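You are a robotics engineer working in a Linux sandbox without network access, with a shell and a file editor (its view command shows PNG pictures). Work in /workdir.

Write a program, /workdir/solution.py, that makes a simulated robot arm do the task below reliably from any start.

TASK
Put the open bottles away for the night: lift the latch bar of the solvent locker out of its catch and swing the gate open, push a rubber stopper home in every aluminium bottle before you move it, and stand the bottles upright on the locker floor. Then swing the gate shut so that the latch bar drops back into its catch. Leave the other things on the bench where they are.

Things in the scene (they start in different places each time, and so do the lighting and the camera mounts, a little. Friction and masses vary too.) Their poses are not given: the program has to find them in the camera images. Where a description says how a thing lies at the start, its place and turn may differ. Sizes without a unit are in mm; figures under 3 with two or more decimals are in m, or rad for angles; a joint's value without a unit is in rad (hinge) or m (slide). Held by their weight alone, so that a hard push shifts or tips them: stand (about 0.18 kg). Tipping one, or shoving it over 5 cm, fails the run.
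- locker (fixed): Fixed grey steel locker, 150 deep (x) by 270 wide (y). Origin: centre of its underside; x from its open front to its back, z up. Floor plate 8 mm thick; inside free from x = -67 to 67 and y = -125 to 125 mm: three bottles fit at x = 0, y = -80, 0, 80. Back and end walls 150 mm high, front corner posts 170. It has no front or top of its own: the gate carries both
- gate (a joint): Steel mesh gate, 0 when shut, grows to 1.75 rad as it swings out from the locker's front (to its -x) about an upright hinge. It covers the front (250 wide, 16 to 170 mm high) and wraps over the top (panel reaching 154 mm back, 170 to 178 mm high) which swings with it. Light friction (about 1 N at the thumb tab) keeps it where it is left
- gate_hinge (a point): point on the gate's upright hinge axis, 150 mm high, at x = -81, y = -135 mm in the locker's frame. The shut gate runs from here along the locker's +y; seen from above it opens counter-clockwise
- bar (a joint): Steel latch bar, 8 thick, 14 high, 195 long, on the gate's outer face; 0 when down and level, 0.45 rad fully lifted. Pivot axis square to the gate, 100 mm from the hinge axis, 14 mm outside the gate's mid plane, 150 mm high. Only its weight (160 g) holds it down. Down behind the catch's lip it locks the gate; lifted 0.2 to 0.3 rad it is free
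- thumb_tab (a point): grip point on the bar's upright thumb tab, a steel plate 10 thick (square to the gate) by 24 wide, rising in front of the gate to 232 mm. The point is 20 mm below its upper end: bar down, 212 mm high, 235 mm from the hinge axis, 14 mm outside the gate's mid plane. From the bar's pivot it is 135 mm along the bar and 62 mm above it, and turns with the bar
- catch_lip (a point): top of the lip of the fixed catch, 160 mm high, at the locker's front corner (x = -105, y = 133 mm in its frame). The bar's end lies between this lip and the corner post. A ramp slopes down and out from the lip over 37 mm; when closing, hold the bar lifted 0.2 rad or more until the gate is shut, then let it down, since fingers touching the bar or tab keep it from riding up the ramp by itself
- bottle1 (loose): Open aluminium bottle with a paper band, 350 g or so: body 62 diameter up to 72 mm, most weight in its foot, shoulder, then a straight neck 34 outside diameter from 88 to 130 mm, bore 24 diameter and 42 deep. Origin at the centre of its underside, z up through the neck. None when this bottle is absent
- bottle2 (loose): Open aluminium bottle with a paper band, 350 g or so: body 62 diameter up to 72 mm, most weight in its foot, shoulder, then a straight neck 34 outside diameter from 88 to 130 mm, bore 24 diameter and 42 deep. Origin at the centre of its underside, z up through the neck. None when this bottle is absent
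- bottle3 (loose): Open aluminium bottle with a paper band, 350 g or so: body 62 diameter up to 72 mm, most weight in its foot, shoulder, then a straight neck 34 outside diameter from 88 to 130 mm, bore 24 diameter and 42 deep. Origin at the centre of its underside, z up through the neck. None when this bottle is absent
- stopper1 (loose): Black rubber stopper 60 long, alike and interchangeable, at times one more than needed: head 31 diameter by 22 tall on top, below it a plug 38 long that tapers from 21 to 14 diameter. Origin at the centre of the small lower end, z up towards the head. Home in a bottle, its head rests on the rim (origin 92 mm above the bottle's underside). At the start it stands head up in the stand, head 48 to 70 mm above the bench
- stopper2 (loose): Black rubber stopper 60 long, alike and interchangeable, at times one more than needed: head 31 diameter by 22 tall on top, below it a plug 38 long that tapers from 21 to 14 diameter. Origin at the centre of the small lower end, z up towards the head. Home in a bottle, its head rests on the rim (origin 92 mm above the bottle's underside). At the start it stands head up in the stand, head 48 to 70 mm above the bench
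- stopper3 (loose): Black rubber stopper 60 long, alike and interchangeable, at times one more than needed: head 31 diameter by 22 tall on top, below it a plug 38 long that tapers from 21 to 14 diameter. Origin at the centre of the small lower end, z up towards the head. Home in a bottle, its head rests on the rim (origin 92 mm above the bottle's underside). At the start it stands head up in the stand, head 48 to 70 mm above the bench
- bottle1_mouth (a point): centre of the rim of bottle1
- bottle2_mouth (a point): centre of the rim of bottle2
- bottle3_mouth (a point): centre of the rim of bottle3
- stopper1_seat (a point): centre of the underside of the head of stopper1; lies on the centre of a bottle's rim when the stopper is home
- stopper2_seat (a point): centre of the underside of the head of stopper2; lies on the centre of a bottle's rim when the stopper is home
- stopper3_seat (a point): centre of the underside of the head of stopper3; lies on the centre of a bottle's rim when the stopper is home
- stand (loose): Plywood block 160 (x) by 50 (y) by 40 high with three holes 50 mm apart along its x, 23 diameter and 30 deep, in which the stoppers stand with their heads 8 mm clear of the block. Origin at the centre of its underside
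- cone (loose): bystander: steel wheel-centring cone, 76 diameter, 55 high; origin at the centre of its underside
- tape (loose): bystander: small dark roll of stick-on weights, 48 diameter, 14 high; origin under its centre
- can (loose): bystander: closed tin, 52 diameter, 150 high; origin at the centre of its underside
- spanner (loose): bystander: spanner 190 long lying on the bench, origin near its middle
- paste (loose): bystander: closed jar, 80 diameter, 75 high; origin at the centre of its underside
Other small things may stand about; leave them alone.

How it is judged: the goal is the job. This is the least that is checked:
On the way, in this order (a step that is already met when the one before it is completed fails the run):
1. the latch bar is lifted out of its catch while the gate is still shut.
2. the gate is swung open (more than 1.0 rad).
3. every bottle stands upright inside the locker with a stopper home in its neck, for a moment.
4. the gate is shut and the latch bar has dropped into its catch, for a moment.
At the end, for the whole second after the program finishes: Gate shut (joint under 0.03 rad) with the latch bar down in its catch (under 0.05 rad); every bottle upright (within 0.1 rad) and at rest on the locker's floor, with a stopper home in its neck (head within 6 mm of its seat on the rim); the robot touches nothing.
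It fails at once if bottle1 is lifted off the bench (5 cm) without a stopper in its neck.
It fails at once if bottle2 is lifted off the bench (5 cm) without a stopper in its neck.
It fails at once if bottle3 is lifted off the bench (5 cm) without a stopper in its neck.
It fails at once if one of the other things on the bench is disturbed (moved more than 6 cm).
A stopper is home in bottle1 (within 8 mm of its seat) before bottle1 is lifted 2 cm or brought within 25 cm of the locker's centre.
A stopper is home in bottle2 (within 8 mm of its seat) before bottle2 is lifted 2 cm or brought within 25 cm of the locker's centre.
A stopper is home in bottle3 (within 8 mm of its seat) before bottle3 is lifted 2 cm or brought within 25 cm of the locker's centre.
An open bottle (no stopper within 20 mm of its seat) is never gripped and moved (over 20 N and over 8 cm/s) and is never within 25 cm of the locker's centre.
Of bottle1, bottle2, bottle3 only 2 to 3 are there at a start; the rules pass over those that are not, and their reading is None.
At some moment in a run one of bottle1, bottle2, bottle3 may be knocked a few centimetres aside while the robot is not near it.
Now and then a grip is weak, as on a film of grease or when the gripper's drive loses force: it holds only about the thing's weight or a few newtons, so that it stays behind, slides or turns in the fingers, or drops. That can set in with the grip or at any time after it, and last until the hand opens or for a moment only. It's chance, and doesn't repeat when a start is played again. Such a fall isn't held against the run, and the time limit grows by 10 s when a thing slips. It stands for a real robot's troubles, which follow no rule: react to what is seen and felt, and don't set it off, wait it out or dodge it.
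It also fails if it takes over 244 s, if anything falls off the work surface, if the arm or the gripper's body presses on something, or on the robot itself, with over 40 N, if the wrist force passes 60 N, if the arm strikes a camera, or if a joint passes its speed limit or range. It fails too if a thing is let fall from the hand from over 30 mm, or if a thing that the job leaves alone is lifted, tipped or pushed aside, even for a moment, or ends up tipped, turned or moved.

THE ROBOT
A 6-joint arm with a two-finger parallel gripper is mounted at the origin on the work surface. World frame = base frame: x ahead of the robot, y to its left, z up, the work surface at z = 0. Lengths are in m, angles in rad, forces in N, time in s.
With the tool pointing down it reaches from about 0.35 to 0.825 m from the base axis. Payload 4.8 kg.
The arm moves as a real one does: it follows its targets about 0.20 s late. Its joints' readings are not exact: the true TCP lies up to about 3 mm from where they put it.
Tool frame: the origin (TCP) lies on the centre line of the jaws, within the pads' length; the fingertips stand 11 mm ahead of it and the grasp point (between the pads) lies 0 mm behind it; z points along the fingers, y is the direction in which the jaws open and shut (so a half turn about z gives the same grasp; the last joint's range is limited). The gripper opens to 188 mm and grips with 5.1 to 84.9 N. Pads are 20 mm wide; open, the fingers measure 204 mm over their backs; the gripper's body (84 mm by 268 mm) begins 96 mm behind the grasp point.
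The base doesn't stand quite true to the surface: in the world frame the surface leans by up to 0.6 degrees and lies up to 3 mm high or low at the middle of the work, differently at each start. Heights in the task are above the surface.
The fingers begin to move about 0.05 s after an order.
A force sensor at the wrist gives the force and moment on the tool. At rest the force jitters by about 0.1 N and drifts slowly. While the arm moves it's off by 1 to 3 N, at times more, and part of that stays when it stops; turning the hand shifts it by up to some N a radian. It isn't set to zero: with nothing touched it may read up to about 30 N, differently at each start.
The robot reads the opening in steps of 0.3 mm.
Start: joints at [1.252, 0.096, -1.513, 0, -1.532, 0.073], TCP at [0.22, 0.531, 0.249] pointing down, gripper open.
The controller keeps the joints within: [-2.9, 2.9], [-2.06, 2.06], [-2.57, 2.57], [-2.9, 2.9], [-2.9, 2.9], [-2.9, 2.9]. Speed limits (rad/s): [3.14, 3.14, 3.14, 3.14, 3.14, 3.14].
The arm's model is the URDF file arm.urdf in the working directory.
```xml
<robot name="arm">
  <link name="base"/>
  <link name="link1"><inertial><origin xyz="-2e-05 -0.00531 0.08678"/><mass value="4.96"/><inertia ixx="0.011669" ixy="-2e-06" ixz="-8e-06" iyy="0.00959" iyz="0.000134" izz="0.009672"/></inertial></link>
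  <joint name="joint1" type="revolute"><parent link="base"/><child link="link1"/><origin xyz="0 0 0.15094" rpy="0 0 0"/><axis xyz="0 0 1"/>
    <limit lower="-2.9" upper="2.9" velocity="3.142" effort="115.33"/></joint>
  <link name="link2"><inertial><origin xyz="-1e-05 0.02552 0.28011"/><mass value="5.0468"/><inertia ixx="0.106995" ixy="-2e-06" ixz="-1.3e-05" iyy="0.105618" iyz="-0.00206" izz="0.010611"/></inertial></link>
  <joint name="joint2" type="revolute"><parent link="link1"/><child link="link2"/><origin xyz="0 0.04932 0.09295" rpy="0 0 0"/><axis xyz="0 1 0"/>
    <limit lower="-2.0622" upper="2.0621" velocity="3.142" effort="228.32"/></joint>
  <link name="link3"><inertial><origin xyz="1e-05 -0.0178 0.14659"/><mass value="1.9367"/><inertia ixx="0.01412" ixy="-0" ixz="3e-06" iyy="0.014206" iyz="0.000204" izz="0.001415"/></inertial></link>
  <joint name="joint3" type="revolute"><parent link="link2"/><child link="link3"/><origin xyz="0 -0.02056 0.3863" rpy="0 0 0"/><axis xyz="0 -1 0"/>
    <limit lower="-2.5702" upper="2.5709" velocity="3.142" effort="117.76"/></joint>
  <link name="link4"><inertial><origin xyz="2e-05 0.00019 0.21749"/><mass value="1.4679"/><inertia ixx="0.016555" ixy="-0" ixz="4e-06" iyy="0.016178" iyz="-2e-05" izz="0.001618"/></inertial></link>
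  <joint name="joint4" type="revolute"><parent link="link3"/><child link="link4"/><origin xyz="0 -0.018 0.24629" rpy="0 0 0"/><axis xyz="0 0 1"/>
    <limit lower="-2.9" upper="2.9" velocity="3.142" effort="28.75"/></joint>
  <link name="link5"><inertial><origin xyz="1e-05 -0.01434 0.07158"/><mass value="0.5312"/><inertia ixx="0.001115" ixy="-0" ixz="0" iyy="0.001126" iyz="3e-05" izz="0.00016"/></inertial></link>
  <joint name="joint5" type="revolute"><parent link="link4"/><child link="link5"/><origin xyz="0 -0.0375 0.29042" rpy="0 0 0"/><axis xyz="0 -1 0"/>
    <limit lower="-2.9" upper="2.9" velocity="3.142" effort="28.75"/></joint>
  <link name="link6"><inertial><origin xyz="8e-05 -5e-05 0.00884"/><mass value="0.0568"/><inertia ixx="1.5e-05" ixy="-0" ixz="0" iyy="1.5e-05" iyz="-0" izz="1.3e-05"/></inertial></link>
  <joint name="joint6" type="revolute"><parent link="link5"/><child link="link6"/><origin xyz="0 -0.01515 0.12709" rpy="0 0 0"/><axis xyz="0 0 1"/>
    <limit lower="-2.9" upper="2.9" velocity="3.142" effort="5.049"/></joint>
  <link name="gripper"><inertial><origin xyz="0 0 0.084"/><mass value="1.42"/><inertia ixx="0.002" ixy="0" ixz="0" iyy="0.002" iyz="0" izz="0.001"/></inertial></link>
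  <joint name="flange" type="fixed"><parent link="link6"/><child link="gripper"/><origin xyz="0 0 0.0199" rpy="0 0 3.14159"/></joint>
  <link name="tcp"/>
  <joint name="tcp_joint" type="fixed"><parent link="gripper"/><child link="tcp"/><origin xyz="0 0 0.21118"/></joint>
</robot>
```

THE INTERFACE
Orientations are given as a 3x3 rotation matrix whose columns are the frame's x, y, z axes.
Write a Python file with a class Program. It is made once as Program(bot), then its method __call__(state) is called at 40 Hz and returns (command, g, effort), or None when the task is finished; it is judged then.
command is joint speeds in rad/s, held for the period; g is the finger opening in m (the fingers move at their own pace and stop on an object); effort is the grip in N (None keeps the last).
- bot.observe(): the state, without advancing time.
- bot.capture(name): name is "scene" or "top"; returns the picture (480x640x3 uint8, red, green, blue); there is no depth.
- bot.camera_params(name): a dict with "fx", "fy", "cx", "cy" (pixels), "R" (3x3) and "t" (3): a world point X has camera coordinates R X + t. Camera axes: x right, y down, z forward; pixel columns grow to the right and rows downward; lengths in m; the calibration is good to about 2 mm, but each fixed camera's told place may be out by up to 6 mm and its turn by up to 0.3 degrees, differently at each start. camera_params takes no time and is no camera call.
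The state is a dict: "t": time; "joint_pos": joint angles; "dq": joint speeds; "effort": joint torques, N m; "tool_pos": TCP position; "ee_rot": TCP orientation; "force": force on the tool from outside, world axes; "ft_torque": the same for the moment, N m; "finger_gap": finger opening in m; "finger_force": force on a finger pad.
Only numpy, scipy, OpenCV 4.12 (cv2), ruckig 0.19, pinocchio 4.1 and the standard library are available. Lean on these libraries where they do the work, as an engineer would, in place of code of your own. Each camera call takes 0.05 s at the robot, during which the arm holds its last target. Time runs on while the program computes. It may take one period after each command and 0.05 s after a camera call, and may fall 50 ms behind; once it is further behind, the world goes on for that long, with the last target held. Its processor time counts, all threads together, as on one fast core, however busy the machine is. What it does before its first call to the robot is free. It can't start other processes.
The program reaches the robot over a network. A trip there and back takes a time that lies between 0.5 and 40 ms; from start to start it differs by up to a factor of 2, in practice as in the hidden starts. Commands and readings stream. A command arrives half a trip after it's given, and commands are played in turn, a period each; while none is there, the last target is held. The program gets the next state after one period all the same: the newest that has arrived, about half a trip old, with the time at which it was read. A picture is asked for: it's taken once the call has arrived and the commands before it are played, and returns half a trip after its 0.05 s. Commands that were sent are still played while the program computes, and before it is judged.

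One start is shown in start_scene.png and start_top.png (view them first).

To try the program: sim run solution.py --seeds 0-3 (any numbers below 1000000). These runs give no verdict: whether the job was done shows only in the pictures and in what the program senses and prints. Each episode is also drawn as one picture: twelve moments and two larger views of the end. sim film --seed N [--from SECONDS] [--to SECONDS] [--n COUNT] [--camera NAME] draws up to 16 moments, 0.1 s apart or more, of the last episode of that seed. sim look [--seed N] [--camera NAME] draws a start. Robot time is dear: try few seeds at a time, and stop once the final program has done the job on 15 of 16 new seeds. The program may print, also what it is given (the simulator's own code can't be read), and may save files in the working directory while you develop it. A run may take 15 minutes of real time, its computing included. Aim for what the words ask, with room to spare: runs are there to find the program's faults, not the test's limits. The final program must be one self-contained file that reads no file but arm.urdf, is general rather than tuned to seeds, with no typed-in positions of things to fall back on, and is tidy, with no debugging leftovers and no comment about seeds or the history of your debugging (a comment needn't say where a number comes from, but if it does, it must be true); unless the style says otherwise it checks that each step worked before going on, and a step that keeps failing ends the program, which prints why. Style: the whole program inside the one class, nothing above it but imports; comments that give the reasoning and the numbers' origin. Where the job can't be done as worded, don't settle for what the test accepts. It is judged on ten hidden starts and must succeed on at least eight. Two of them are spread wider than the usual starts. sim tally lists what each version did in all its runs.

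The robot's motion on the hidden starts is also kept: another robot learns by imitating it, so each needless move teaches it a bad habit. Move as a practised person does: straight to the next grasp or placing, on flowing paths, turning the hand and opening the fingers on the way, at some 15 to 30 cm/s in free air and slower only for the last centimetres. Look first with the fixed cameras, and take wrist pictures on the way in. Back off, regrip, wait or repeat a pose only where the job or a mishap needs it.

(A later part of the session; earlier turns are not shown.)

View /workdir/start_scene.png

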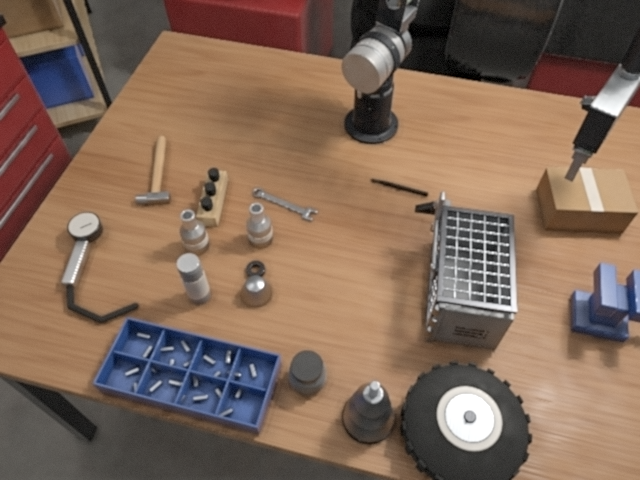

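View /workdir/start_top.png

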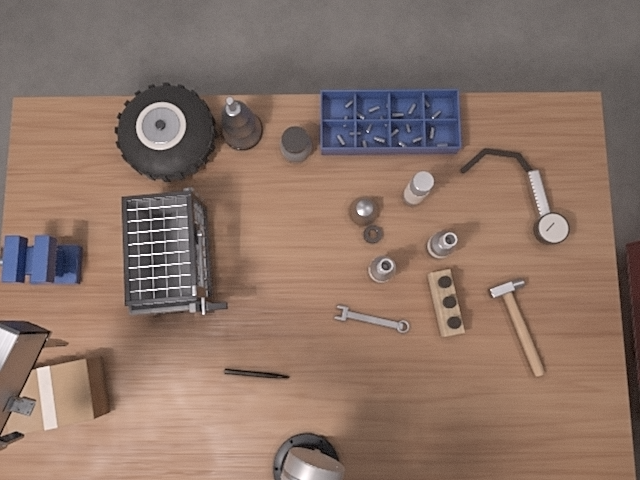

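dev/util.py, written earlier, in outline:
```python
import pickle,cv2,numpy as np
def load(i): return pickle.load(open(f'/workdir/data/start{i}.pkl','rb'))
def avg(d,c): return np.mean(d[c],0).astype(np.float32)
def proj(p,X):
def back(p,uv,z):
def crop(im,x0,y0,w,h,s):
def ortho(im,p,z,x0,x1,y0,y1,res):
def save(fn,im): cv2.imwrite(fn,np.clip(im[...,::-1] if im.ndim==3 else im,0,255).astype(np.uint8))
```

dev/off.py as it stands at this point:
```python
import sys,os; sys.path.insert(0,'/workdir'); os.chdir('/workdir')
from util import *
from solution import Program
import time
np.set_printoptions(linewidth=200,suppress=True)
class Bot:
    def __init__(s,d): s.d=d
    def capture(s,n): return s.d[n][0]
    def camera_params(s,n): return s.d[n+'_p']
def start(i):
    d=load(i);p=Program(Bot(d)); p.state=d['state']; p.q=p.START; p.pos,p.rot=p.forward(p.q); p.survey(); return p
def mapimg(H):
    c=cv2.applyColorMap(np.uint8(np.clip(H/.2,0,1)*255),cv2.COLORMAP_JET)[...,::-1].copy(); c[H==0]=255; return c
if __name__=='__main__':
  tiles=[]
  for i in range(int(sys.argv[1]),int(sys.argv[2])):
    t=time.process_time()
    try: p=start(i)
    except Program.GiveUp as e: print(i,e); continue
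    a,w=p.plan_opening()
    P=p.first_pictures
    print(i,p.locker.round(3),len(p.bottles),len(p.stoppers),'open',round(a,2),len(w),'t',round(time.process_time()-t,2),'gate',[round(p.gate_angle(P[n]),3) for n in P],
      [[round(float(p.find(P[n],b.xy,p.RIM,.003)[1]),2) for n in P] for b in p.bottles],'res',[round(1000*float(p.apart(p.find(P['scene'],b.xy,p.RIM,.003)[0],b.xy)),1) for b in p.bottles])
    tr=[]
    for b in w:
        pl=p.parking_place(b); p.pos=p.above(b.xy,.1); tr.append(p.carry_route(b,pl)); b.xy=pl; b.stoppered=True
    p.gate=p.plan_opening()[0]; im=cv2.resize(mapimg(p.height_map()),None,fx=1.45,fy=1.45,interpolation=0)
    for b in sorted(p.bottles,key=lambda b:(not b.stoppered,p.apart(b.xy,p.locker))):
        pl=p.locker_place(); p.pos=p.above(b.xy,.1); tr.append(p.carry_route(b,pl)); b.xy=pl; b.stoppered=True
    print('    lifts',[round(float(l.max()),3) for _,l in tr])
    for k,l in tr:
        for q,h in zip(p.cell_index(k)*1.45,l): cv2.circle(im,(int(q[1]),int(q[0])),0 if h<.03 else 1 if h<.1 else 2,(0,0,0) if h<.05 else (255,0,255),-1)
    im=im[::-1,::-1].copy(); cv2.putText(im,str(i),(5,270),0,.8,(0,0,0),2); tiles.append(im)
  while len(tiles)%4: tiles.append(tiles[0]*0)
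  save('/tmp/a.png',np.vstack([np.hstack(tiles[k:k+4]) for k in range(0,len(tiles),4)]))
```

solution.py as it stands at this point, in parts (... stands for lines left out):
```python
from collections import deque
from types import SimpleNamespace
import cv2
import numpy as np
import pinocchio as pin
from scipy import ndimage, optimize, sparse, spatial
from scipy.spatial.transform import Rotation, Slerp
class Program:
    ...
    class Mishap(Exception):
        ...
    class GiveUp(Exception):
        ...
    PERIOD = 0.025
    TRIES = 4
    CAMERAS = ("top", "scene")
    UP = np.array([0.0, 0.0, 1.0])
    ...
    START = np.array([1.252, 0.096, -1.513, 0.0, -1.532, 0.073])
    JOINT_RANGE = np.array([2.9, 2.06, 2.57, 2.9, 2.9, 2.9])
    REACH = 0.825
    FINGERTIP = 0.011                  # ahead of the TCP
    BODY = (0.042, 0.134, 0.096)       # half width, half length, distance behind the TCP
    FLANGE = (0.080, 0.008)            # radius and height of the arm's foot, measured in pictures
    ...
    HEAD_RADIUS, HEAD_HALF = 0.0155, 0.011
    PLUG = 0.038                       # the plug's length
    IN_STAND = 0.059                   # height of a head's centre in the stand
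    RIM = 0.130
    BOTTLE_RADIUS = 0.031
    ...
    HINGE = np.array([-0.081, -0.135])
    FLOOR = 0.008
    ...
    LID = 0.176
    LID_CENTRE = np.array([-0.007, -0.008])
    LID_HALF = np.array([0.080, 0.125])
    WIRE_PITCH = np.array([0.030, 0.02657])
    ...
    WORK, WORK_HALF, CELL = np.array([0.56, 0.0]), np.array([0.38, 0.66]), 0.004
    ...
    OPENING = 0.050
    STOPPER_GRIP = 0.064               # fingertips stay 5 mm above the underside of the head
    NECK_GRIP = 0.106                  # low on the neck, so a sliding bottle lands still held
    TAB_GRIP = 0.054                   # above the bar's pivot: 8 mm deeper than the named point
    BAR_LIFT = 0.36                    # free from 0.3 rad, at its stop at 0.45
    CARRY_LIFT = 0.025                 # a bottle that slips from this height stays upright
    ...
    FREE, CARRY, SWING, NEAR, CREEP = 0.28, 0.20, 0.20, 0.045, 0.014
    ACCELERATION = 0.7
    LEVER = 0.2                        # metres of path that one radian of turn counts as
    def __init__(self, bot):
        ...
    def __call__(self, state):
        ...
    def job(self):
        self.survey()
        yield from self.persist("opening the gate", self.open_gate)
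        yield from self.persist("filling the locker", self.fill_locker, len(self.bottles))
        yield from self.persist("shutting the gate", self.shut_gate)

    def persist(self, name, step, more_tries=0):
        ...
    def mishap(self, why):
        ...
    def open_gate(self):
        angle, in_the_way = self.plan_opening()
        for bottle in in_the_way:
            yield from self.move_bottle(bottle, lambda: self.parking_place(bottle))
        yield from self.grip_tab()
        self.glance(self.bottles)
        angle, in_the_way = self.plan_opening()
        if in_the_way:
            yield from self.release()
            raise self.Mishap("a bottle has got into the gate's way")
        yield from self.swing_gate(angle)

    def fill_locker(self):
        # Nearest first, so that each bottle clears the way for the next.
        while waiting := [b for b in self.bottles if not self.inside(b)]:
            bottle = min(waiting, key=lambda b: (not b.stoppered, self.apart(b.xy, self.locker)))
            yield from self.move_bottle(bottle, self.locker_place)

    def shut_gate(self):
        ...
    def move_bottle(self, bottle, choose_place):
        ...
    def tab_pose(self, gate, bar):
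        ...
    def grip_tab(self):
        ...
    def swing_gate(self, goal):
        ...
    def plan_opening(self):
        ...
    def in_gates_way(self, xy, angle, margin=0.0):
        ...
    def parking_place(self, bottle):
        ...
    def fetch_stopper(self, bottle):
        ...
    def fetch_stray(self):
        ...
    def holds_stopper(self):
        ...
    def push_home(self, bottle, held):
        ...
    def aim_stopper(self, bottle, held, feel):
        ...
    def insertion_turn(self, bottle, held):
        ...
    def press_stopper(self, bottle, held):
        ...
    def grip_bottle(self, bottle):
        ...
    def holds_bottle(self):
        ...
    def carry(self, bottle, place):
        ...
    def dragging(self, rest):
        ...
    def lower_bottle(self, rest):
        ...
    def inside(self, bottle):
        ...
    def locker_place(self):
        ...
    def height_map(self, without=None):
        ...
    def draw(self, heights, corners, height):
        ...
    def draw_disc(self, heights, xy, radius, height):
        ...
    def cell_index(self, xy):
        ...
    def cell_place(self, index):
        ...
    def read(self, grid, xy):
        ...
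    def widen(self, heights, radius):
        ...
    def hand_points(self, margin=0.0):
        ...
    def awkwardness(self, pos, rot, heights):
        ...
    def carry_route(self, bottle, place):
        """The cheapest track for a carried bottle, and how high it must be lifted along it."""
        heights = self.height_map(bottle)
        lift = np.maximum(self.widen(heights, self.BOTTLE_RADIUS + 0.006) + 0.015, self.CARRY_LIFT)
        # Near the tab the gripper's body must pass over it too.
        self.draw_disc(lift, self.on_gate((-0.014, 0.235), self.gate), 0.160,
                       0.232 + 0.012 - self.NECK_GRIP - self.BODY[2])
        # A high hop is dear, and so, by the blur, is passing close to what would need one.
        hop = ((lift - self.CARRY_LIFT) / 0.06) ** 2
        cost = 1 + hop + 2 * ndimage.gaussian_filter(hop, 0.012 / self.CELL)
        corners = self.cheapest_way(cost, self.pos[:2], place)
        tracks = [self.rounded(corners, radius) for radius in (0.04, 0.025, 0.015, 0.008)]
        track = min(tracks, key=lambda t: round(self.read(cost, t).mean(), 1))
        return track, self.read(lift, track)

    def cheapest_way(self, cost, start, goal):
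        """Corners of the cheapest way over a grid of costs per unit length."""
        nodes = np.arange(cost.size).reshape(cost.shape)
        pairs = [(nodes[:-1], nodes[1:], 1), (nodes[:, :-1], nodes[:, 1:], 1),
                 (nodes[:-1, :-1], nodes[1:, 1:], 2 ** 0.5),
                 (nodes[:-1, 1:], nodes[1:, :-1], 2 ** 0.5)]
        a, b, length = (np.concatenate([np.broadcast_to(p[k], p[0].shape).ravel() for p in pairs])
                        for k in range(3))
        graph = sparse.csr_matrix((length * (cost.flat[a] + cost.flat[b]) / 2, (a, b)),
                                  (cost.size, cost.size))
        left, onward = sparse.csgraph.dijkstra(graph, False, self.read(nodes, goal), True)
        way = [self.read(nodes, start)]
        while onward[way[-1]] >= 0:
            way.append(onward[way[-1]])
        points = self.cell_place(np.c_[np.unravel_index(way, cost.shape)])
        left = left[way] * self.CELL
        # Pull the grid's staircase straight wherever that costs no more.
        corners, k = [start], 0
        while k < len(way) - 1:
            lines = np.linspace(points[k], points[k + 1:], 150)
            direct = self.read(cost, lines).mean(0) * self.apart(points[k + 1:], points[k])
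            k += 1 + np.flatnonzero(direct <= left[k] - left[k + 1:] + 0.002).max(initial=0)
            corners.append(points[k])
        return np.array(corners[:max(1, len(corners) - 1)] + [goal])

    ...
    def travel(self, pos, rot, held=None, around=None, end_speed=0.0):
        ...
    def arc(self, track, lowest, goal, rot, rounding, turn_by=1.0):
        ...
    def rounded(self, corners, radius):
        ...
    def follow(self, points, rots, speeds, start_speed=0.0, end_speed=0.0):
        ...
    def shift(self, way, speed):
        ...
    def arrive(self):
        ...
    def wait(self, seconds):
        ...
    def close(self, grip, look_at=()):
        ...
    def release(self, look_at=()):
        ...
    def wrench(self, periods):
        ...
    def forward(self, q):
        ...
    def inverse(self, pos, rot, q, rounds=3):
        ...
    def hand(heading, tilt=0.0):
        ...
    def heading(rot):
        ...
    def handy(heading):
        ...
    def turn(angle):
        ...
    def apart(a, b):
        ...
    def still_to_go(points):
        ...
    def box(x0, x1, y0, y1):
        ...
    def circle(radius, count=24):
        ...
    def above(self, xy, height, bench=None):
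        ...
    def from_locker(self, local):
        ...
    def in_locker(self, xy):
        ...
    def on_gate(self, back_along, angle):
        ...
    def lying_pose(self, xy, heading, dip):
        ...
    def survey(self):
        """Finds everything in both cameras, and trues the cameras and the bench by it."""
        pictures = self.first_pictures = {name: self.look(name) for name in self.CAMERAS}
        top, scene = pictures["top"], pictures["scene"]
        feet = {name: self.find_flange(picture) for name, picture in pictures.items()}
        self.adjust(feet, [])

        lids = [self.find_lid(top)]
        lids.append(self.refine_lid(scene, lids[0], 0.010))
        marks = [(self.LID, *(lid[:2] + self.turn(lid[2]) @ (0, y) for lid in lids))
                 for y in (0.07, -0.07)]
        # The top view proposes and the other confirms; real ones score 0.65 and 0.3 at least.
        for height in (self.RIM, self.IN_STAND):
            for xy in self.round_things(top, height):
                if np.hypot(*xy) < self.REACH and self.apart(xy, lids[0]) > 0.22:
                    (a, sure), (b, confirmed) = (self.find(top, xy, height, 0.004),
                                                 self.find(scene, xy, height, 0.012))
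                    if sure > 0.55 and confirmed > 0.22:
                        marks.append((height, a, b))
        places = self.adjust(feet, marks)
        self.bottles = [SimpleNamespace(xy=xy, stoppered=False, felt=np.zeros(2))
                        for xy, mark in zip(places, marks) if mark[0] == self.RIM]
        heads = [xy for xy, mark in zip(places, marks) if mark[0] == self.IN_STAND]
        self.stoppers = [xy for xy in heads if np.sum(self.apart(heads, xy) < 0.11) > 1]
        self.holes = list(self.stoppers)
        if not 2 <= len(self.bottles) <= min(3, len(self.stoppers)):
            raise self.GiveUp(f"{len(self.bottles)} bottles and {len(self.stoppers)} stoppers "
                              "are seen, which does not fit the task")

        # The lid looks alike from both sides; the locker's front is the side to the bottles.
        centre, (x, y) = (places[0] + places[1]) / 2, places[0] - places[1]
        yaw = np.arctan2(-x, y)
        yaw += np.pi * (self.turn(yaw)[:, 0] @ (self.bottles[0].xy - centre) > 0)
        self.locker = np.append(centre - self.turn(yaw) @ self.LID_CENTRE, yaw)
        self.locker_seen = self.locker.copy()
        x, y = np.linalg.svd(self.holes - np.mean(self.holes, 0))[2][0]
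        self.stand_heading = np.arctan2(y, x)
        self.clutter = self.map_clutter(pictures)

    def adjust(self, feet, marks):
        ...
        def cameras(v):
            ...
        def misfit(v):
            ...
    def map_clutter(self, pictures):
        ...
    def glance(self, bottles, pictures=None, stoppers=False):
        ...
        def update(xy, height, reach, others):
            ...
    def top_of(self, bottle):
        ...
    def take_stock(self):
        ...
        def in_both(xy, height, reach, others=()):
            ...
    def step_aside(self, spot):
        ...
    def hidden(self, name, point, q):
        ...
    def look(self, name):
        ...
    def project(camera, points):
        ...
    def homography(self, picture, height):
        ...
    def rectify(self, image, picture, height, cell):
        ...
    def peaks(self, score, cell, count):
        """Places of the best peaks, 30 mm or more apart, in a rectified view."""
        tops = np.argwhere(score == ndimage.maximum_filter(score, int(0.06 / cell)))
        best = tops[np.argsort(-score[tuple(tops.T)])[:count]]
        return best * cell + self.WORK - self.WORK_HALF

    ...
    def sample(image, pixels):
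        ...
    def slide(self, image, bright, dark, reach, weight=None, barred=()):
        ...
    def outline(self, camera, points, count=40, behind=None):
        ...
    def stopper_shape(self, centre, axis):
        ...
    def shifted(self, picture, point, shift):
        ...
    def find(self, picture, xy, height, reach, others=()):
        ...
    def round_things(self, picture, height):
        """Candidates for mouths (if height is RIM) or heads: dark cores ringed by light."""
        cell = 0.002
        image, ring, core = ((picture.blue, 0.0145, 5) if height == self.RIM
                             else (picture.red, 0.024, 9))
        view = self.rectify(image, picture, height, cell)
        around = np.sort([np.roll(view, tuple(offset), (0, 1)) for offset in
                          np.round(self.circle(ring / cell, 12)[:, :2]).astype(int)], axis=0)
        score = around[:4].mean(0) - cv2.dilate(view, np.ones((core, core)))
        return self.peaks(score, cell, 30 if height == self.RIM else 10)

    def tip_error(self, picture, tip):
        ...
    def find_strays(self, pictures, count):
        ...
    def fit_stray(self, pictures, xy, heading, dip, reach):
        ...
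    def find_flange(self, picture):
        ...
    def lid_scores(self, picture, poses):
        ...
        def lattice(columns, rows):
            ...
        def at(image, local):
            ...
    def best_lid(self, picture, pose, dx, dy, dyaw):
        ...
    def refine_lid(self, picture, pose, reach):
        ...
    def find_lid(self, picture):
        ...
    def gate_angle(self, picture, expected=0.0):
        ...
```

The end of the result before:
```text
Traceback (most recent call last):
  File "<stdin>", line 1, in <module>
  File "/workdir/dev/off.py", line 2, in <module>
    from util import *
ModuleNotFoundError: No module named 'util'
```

```bash
cd /workdir/dev; sed -i "1s|.*|import sys,os; sys.path[:0]=['/workdir','/workdir/dev']; os.chdir('/workdir')|" off.py; python3 - <<'E'
from off import *
d=load(14);p=Program(Bot(d)); p.state=d['state']
try: p.survey()
except Exception as e: print(e)
P=p.first_pictures
for xy in p.round_things(P['top'],p.IN_STAND): print(xy,[round(p.find(P[n],xy,p.IN_STAND,r)[1],2) for n,r in(('top',.004),('scene',.012))])
print(p.stoppers)
E
```

```text
3 bottles and 2 stoppers are seen, which does not fit the task
[ 0.93  -0.326] [np.float32(0.54), np.float32(0.14)]
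[ 0.414 -0.364] [np.float32(0.76), np.float32(0.61)]
[ 0.51  -0.386] [np.float32(0.84), np.float32(0.62)]
[0.852 0.376] [np.float32(0.32), np.float32(0.08)]
[ 0.928 -0.054] [np.float32(0.71), np.float32(0.11)]
[ 0.85  -0.054] [np.float32(0.56), np.float32(0.11)]
[ 0.93 -0.28] [np.float32(0.51), np.float32(0.27)]
[ 0.93  -0.238] [np.float32(0.61), np.float32(0.24)]
[ 0.46  -0.374] [np.float32(0.76), np.float32(0.62)]
[0.33  0.656] [np.float32(0.28), np.float32(0.01)]
[array([ 0.41483502, -0.36406213]), array([ 0.51169018, -0.38974165])]
```

```bash
cd /workdir; cat > dev/ed.py <<'E'
class Ed:
    def __enter__(s): s.s=open('/workdir/solution.py').read(); return s
    def __call__(s,a,b):
        assert s.s.count(a)==1,(s.s.count(a),a)
        s.s=s.s.replace(a,b)
    def between(s,a,b,new):
        assert s.s.count(a)==1,a
        i=s.s.index(a); j=s.s.index(b,i); s.s=s.s[:i]+new+s.s[j:]
    def __exit__(s,e,*a):
        if e is None: open('/workdir/solution.py','w').write(s.s)
E
cd dev; python3 - <<'E'
from ed import Ed
with Ed() as rep:
    rep('''        """Places of the best peaks, 30 mm or more apart, in a rectified view."""
        tops = np.argwhere(score == ndimage.maximum_filter(score, int(0.06 / cell)))
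        best = tops[np.argsort(-score[tuple(tops.T)])[:count]]
        return best * cell + self.WORK - self.WORK_HALF
''','''        """Places of the best peaks within reach, 30 mm or more apart, in a rectified view."""
        tops = np.argwhere(score == ndimage.maximum_filter(score, int(0.06 / cell)))
        places = tops[np.argsort(-score[tuple(tops.T)])] * cell + self.WORK - self.WORK_HALF
        return places[np.hypot(*places.T) < self.REACH][:count]
''')
    rep("if np.hypot(*xy) < self.REACH and self.apart(xy, lids[0]) > 0.22:","if self.apart(xy, lids[0]) > 0.22:")
    rep("30 if height == self.RIM else 10)","30)")
E
python3 off.py 0 16 | cut -c1-90 | paste - -
cat > run.py <<'E'
import sys; sys.path[:0]=['/workdir','/workdir/dev']
import numpy as np, pickle, time, inspect, traceback
import solution
np.set_printoptions(precision=4,suppress=True,linewidth=160)
class Rec:
    def __init__(s,bot,p): s.b=bot; s.p=p; s.pics=[]
    def capture(s,n):
        im=s.b.capture(n); s.pics.append((n,s.p.tag(),s.b.observe(),im)); return im
    def observe(s): return s.b.observe()
    def camera_params(s,n): return s.b.camera_params(n)
class Program(solution.Program):
    def __init__(s,bot):
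        s.log=[]; super().__init__(Rec(bot,s))
    def tag(s):
        g=s.steps; n=[]
        while g is not None and hasattr(g,'gi_code'): n.append(g.gi_code.co_name); g=g.gi_yieldfrom
        n=[x for x in n if x not in('job','persist','fill_locker','move_bottle','open_gate','follow')]
        return '.'.join(n[-2:])
    def tip_error(s,picture,tip):
        e=super().tip_error(picture,tip); print('  %.1f tip err'%s.state['t'],(e*1000).round(1)); return e
    def press_stopper(s,b,h):
        d=yield from super().press_stopper(b,h); print('  %.1f depth %.1f'%(s.state['t'],d*1000)); return d
    def glance(s,bottles,*a,**k):
        old=[b.xy.copy() for b in bottles]; super().glance(bottles,*a,**k)
        d=[s.apart(o,b.xy) for o,b in zip(old,bottles)]
        if d and max(d)>.004: print('  %.1f moved'%s.state['t'],(np.array(d)*1000).round(1))
    def gate_angle(s,*a):
        r=super().gate_angle(*a); print('  gate seen %.3f reckoned %.3f'%(r,s.gate)); return r
    def fault(s,r): return r
    def __call__(s,st):
        try: r=super().__call__(st)
        except Exception: traceback.print_exc(file=sys.stdout); r=None
        s.log.append(dict(st,pc=s.pos.copy(),qc=s.q.copy(),g=s.opening,tag=s.tag() if r else 'end'))
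        if r is None:
            if s.locker is not None: print('  locker felt',((s.locker-s.locker_seen)*1000).round(1),'in',[(s.in_locker(b.xy)*1000).round() for b in s.bottles])
            fn='/workdir/data/r_%d.pkl'%(time.time()*1e4)
            pickle.dump(dict(log=s.log,pics=s.bot.pics,told=s.told,cams=s.cameras,bench=s.bench,locker=s.locker_seen),open(fn,'wb')); print(fn)
            return None
        return s.fault(r)
E
cat > go.sh <<'E'
#!/bin/bash
cd /workdir; sim run ${2:-dev/run.py} --seeds $1 > /tmp/o.txt 2>&1
python3 - <<'P'
import re,os
t=open('/tmp/o.txt').read()
for m in re.finditer(r'seed (\d+): .*?(/workdir/data/r_\d+.pkl)',t,re.S): os.rename(m[2],'/workdir/data/run%s.pkl'%m[1])
print(re.sub(r'.*data/r_.*\n|  printed:\n|\(forces smoothed.*limit\)','',t))
P
E
chmod +x go.sh
cat > pl.py <<'E'
from util import *
import sys
d=pickle.load(open(f'/workdir/data/run{sys.argv[1]}.pkl','rb')); log=d['log']; f0=log[0]
if len(sys.argv)>2: log=[l for l in log if float(sys.argv[2])<l['t']<float(sys.argv[3])]
A=lambda k:np.array([l[k] for l in log]); t=A('t')
v=np.linalg.norm(np.gradient(A('tool_pos'),t,axis=0),axis=1)
plot('/tmp/a.png',t,[('pos',A('tool_pos')),('speed',v),('F',A('force')-f0['force']),('M',np.clip(A('ft_torque')-f0['ft_torque'],-1.5,1.5)),('gap',np.minimum(A('finger_gap'),.055)*1000)],[x.split('.')[0][:12] if len(sys.argv)<3 else x for x in A('tag')])
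E
```

View /tmp/a.png

```text
0 [0.519 0.335 1.451] 2 3 open 1.5 1 t 1.79 gate [np.float64(0.0), np.float64(0.0)] [[0.94	    lifts [0.025, 0.025, 0.055]
1 [0.469 0.399 1.677] 2 3 open 1.5 0 t 1.28 gate [np.float64(0.0), np.float64(0.0)] [[1.01	    lifts [0.055, 0.035]
2 [0.547 0.256 1.472] 3 3 open 1.5 0 t 1.51 gate [np.float64(0.0), np.float64(0.0)] [[1.05	    lifts [0.055, 0.055, 0.055]
3 [0.444 0.391 1.591] 3 3 open 1.5 0 t 1.48 gate [np.float64(0.0), np.float64(0.0)] [[0.92	    lifts [0.055, 0.045, 0.042]
4 [0.521 0.311 1.47 ] 3 3 open 1.67 0 t 1.52 gate [np.float64(0.0), np.float64(0.0)] [[1.0	    lifts [0.025, 0.065, 0.025]
5 [0.523 0.359 1.52 ] 2 3 open 1.5 0 t 1.71 gate [np.float64(0.0), np.float64(0.0)] [[0.96	    lifts [0.055, 0.065]
6 [0.549 0.266 1.545] 3 3 open 1.41 1 t 1.31 gate [np.float64(0.0), np.float64(0.0)] [[0.8	    lifts [0.065, 0.055, 0.055, 0.185]
7 [0.456 0.424 1.502] 3 3 open 1.5 0 t 1.36 gate [np.float64(0.0), np.float64(0.0)] [[1.15	    lifts [0.042, 0.025, 0.035]
8 [0.532 0.266 1.636] 3 3 open 1.5 1 t 1.78 gate [np.float64(0.0), np.float64(0.0)] [[1.04	    lifts [0.025, 0.025, 0.025, 0.055]
9 [0.523 0.345 1.636] 3 3 open 1.5 0 t 1.48 gate [np.float64(0.0), np.float64(0.0)] [[1.0,	    lifts [0.042, 0.025, 0.035]
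10 [0.551 0.262 1.486] 3 3 open 1.5 0 t 1.16 gate [np.float64(0.0), np.float64(0.0)] [[0.9	    lifts [0.025, 0.045, 0.055]
11 [0.451 0.398 1.458] 2 3 open 1.5 0 t 1.13 gate [np.float64(0.0), np.float64(0.0)] [[0.9	    lifts [0.042, 0.065]
12 [0.444 0.439 1.493] 3 3 open 1.5 0 t 1.73 gate [np.float64(0.0), np.float64(0.0)] [[1.1	    lifts [0.042, 0.055, 0.045]
13 [0.522 0.349 1.511] 3 3 open 1.5 0 t 1.64 gate [np.float64(0.0), np.float64(0.0)] [[0.9	    lifts [0.025, 0.045, 0.045]
14 [0.547 0.287 1.664] 3 3 open 1.5 0 t 1.5 gate [np.float64(0.0), np.float64(0.0)] [[1.19	    lifts [0.035, 0.035, 0.035]
15 [0.529 0.353 1.46 ] 2 3 open 1.5 0 t 1.17 gate [np.float64(0.0), np.float64(0.0)] [[1.0	    lifts [0.045, 0.035]
```

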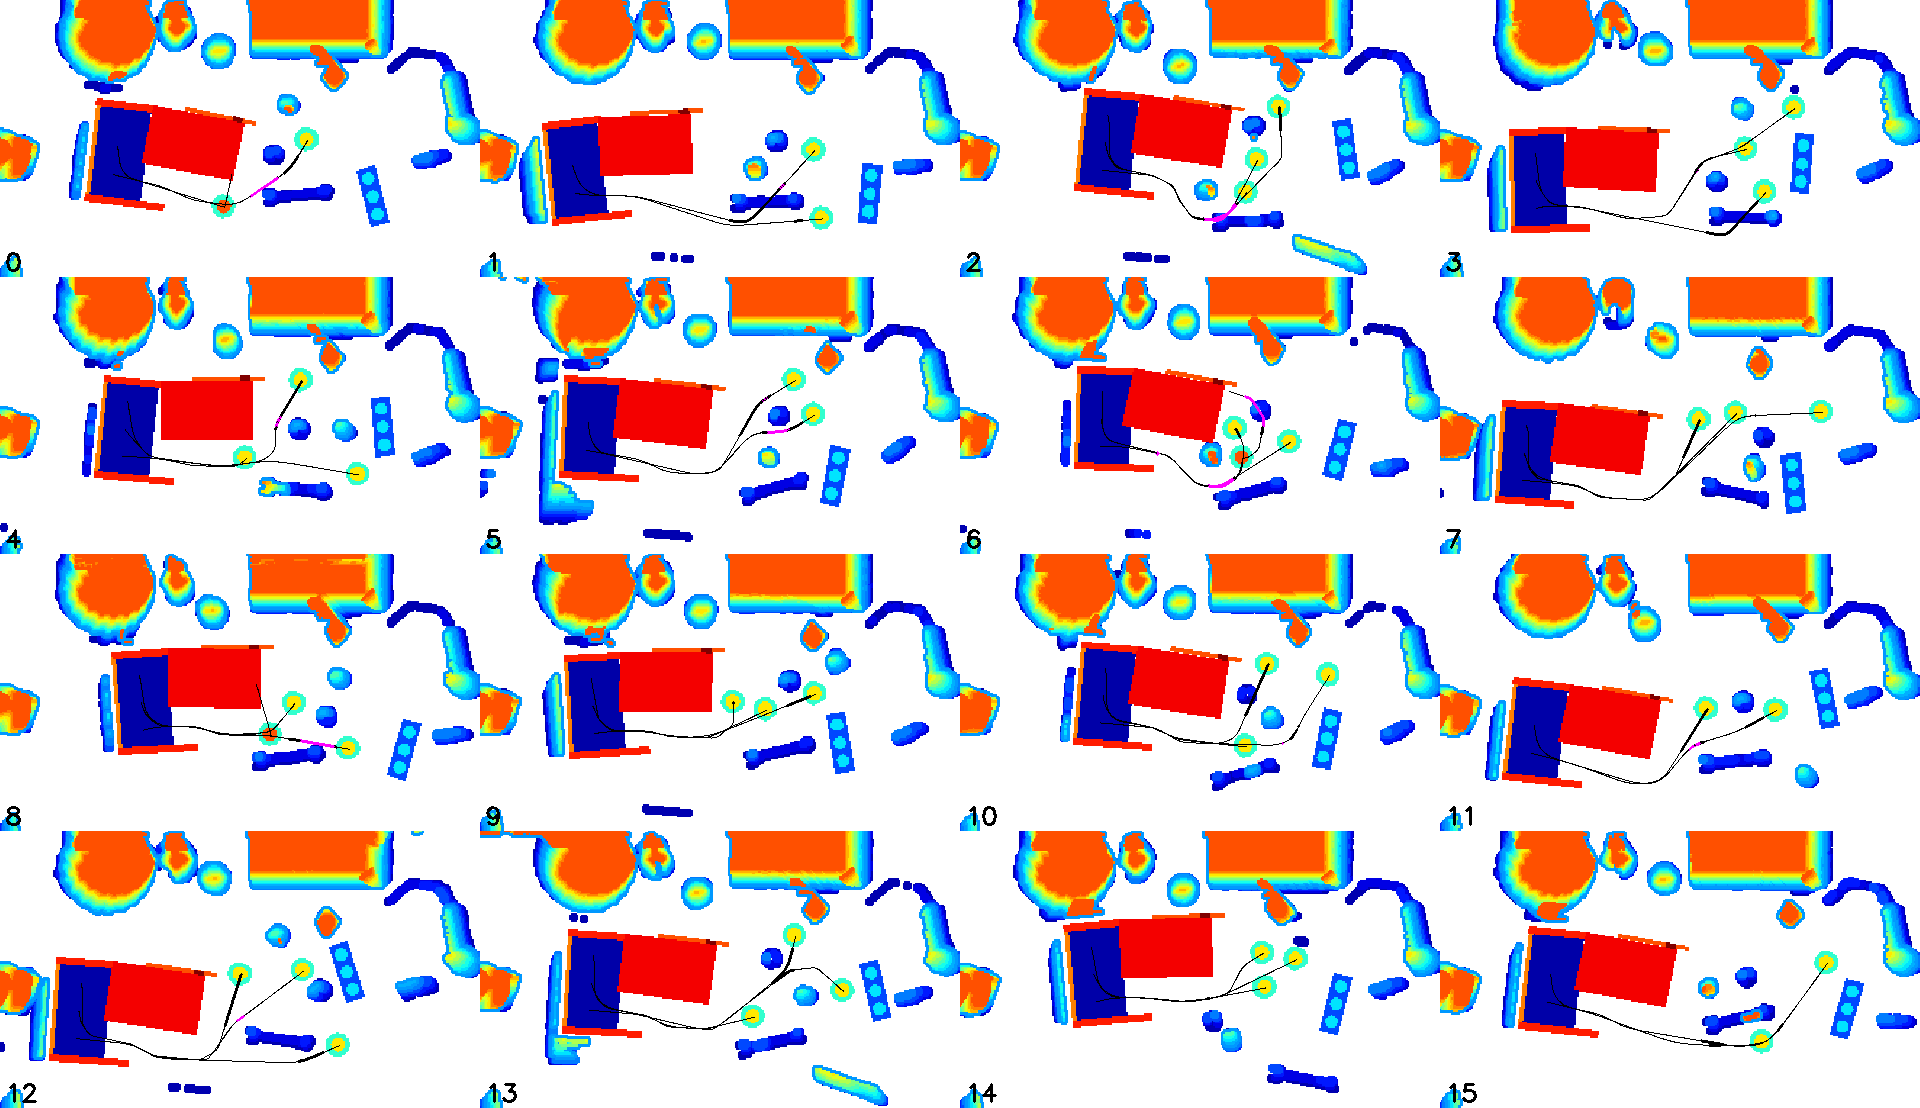

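```bash
cd /workdir/dev; python3 - <<'E'
from ed import Ed
with Ed() as rep:
    rep.between('''        heights = self.height_map(bottle)
        lift =''','    def cheapest_way','''        heights = self.height_map(bottle)

        def lift_map(room):
            lift = np.maximum(self.widen(heights, self.BOTTLE_RADIUS + room) + 0.015,
                              self.CARRY_LIFT)
            # Near the tab the gripper's body must pass over it too.
            self.draw_disc(lift, self.on_gate((-0.014, 0.235), self.gate), 0.160,
                           0.232 + 0.012 - self.NECK_GRIP - self.BODY[2])
            return lift

        # A high hop is dear, and so, by the blur, is passing close to what would need one.
        hop = ((lift_map(0.008) - self.CARRY_LIFT) / 0.06) ** 2
        cost = 1 + hop + 2 * ndimage.gaussian_filter(hop, 0.012 / self.CELL)
        corners = self.cheapest_way(cost, self.pos[:2], place)
        # Round the corners as widely as the obstacles allow; that may use up half the room.
        lift = lift_map(0.004)
        tracks = [self.rounded(corners, radius) for radius in (0.04, 0.025, 0.015, 0.008)]
        track = min(tracks, key=lambda t: (round(self.read(lift, t).max() / 0.04),
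                                           round(self.read(cost, t).mean() / 0.2)))
        return track, self.read(lift, track)

''')
E
cat > dry.py <<'E'
from off import *
import run
class Dry(solution.Program if False else Program):
    tag=run.Program.tag
    def glance(s,*a,**k): pass
    def tip_error(s,*a): return np.zeros(2)
def dry(i,cls=Dry):
    d=load(i);b=Bot(d);p=cls(b); Q=[p.START]*10; q=p.START.copy(); gap=.188; w=0; log=[]; f=np.zeros(3); zc=None;slow=[]
    for k in range(9000):
        pos,rot=p.forward(np.mean(Q[-10:-5],0)); tag=p.tag(); f=np.zeros(3)
        if p.opening==0:
            if 'close' in tag: w=.01 if 'tab' in tag else .033 if 'bottle' in tag else .031
        gap=max(gap-.006,w,p.opening) if p.opening<gap else min(gap+.006,p.opening)
        h=pos[2]-p.above(pos,0)[2] if p.locker is not None else 1
        if 'press' in tag and h<.146: f[2]=10
        if 'carry' in tag: f[2]=10 if h<(.114 if p.apart(pos,p.locker)<.12 else .1055) else -3.5
        st=dict(t=k/40,joint_pos=Q[-8],tool_pos=pos,ee_rot=rot,force=f,ft_torque=np.zeros(3),finger_gap=gap); b.observe=lambda:st
        t0=time.process_time(); r=p(st); t0=time.process_time()-t0
        if t0>.1: slow.append((p.tag(),round(t0,2)))
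        if r is None: break
        q=q+r[0]/40; Q.append(q); log.append(dict(st,tag=p.tag(),v=r[0],err=np.linalg.norm(p.forward(q)[0]-p.pos)))
    A=lambda k:np.array([l[k] for l in log])
    print(i,'T',k/40,'vmax',np.abs(A('v')).max(0).round(2),'qmax',np.abs(A('joint_pos')).max(0).round(2),'err',A('err').max().round(4))
    return log,A,slow
if __name__=='__main__':
  for i in map(int,sys.argv[1:]): log,A,slow=dry(i)
  print(slow)
  t=A('t');plot('/tmp/a.png',t,[('pos',A('tool_pos')),('z',A('tool_pos')[:,2]),('speed',np.linalg.norm(np.gradient(A('tool_pos'),t,axis=0),axis=1)),('q',A('joint_pos')),('v',A('v'))],[x.split('.')[0][:12] for x in A('tag')])
E
python3 dry.py 0 1 2 4 6 13 14 8
```

View /tmp/a.png

```text
Done: 2 bottles are stoppered and locked away.
0 T 49.625 vmax [0.79 0.7  0.8  0.28 0.58 1.24] qmax [1.25 0.46 2.32 0.2  1.85 1.3 ] err 0.0
Done: 2 bottles are stoppered and locked away.
1 T 45.55 vmax [0.67 0.54 0.56 0.26 0.59 1.24] qmax [1.25 0.56 2.29 0.17 1.86 1.38] err 0.0
Done: 3 bottles are stoppered and locked away.
2 T 57.6 vmax [0.59 0.58 0.54 0.26 0.52 1.25] qmax [1.25 0.54 2.22 0.15 1.86 1.44] err 0.0
Done: 3 bottles are stoppered and locked away.
4 T 58.025 vmax [0.58 0.6  0.56 0.27 0.55 1.26] qmax [1.25 0.5  2.07 0.18 1.85 1.53] err 0.0
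Done: 3 bottles are stoppered and locked away.
6 T 64.425 vmax [0.71 0.66 0.84 0.25 0.53 1.23] qmax [1.25 0.45 2.19 0.13 1.86 1.55] err 0.0
Done: 3 bottles are stoppered and locked away.
13 T 60.625 vmax [0.57 0.53 0.6  0.27 0.59 1.23] qmax [1.25 0.48 2.15 0.18 1.86 1.33] err 0.0
Done: 3 bottles are stoppered and locked away.
14 T 56.125 vmax [0.57 0.48 0.56 0.24 0.52 1.22] qmax [1.25 0.46 1.95 0.1  1.87 1.56] err 0.0
Done: 3 bottles are stoppered and locked away.
8 T 63.825 vmax [0.8  0.72 0.9  0.24 0.56 1.25] qmax [1.25 0.53 2.32 0.1  1.86 1.66] err 0.0
[('fetch_stopper.travel', 1.33), ('aim_stopper.travel', 0.28), ('grip_bottle.travel', 0.12), ('carry', 0.13), ('grip_bottle.travel', 0.12), ('fetch_stopper.travel', 0.13), ('aim_stopper.travel', 0.26), ('grip_bottle.travel', 0.12), ('aim_stopper.travel', 0.31), ('grip_bottle.travel', 0.13)]
```

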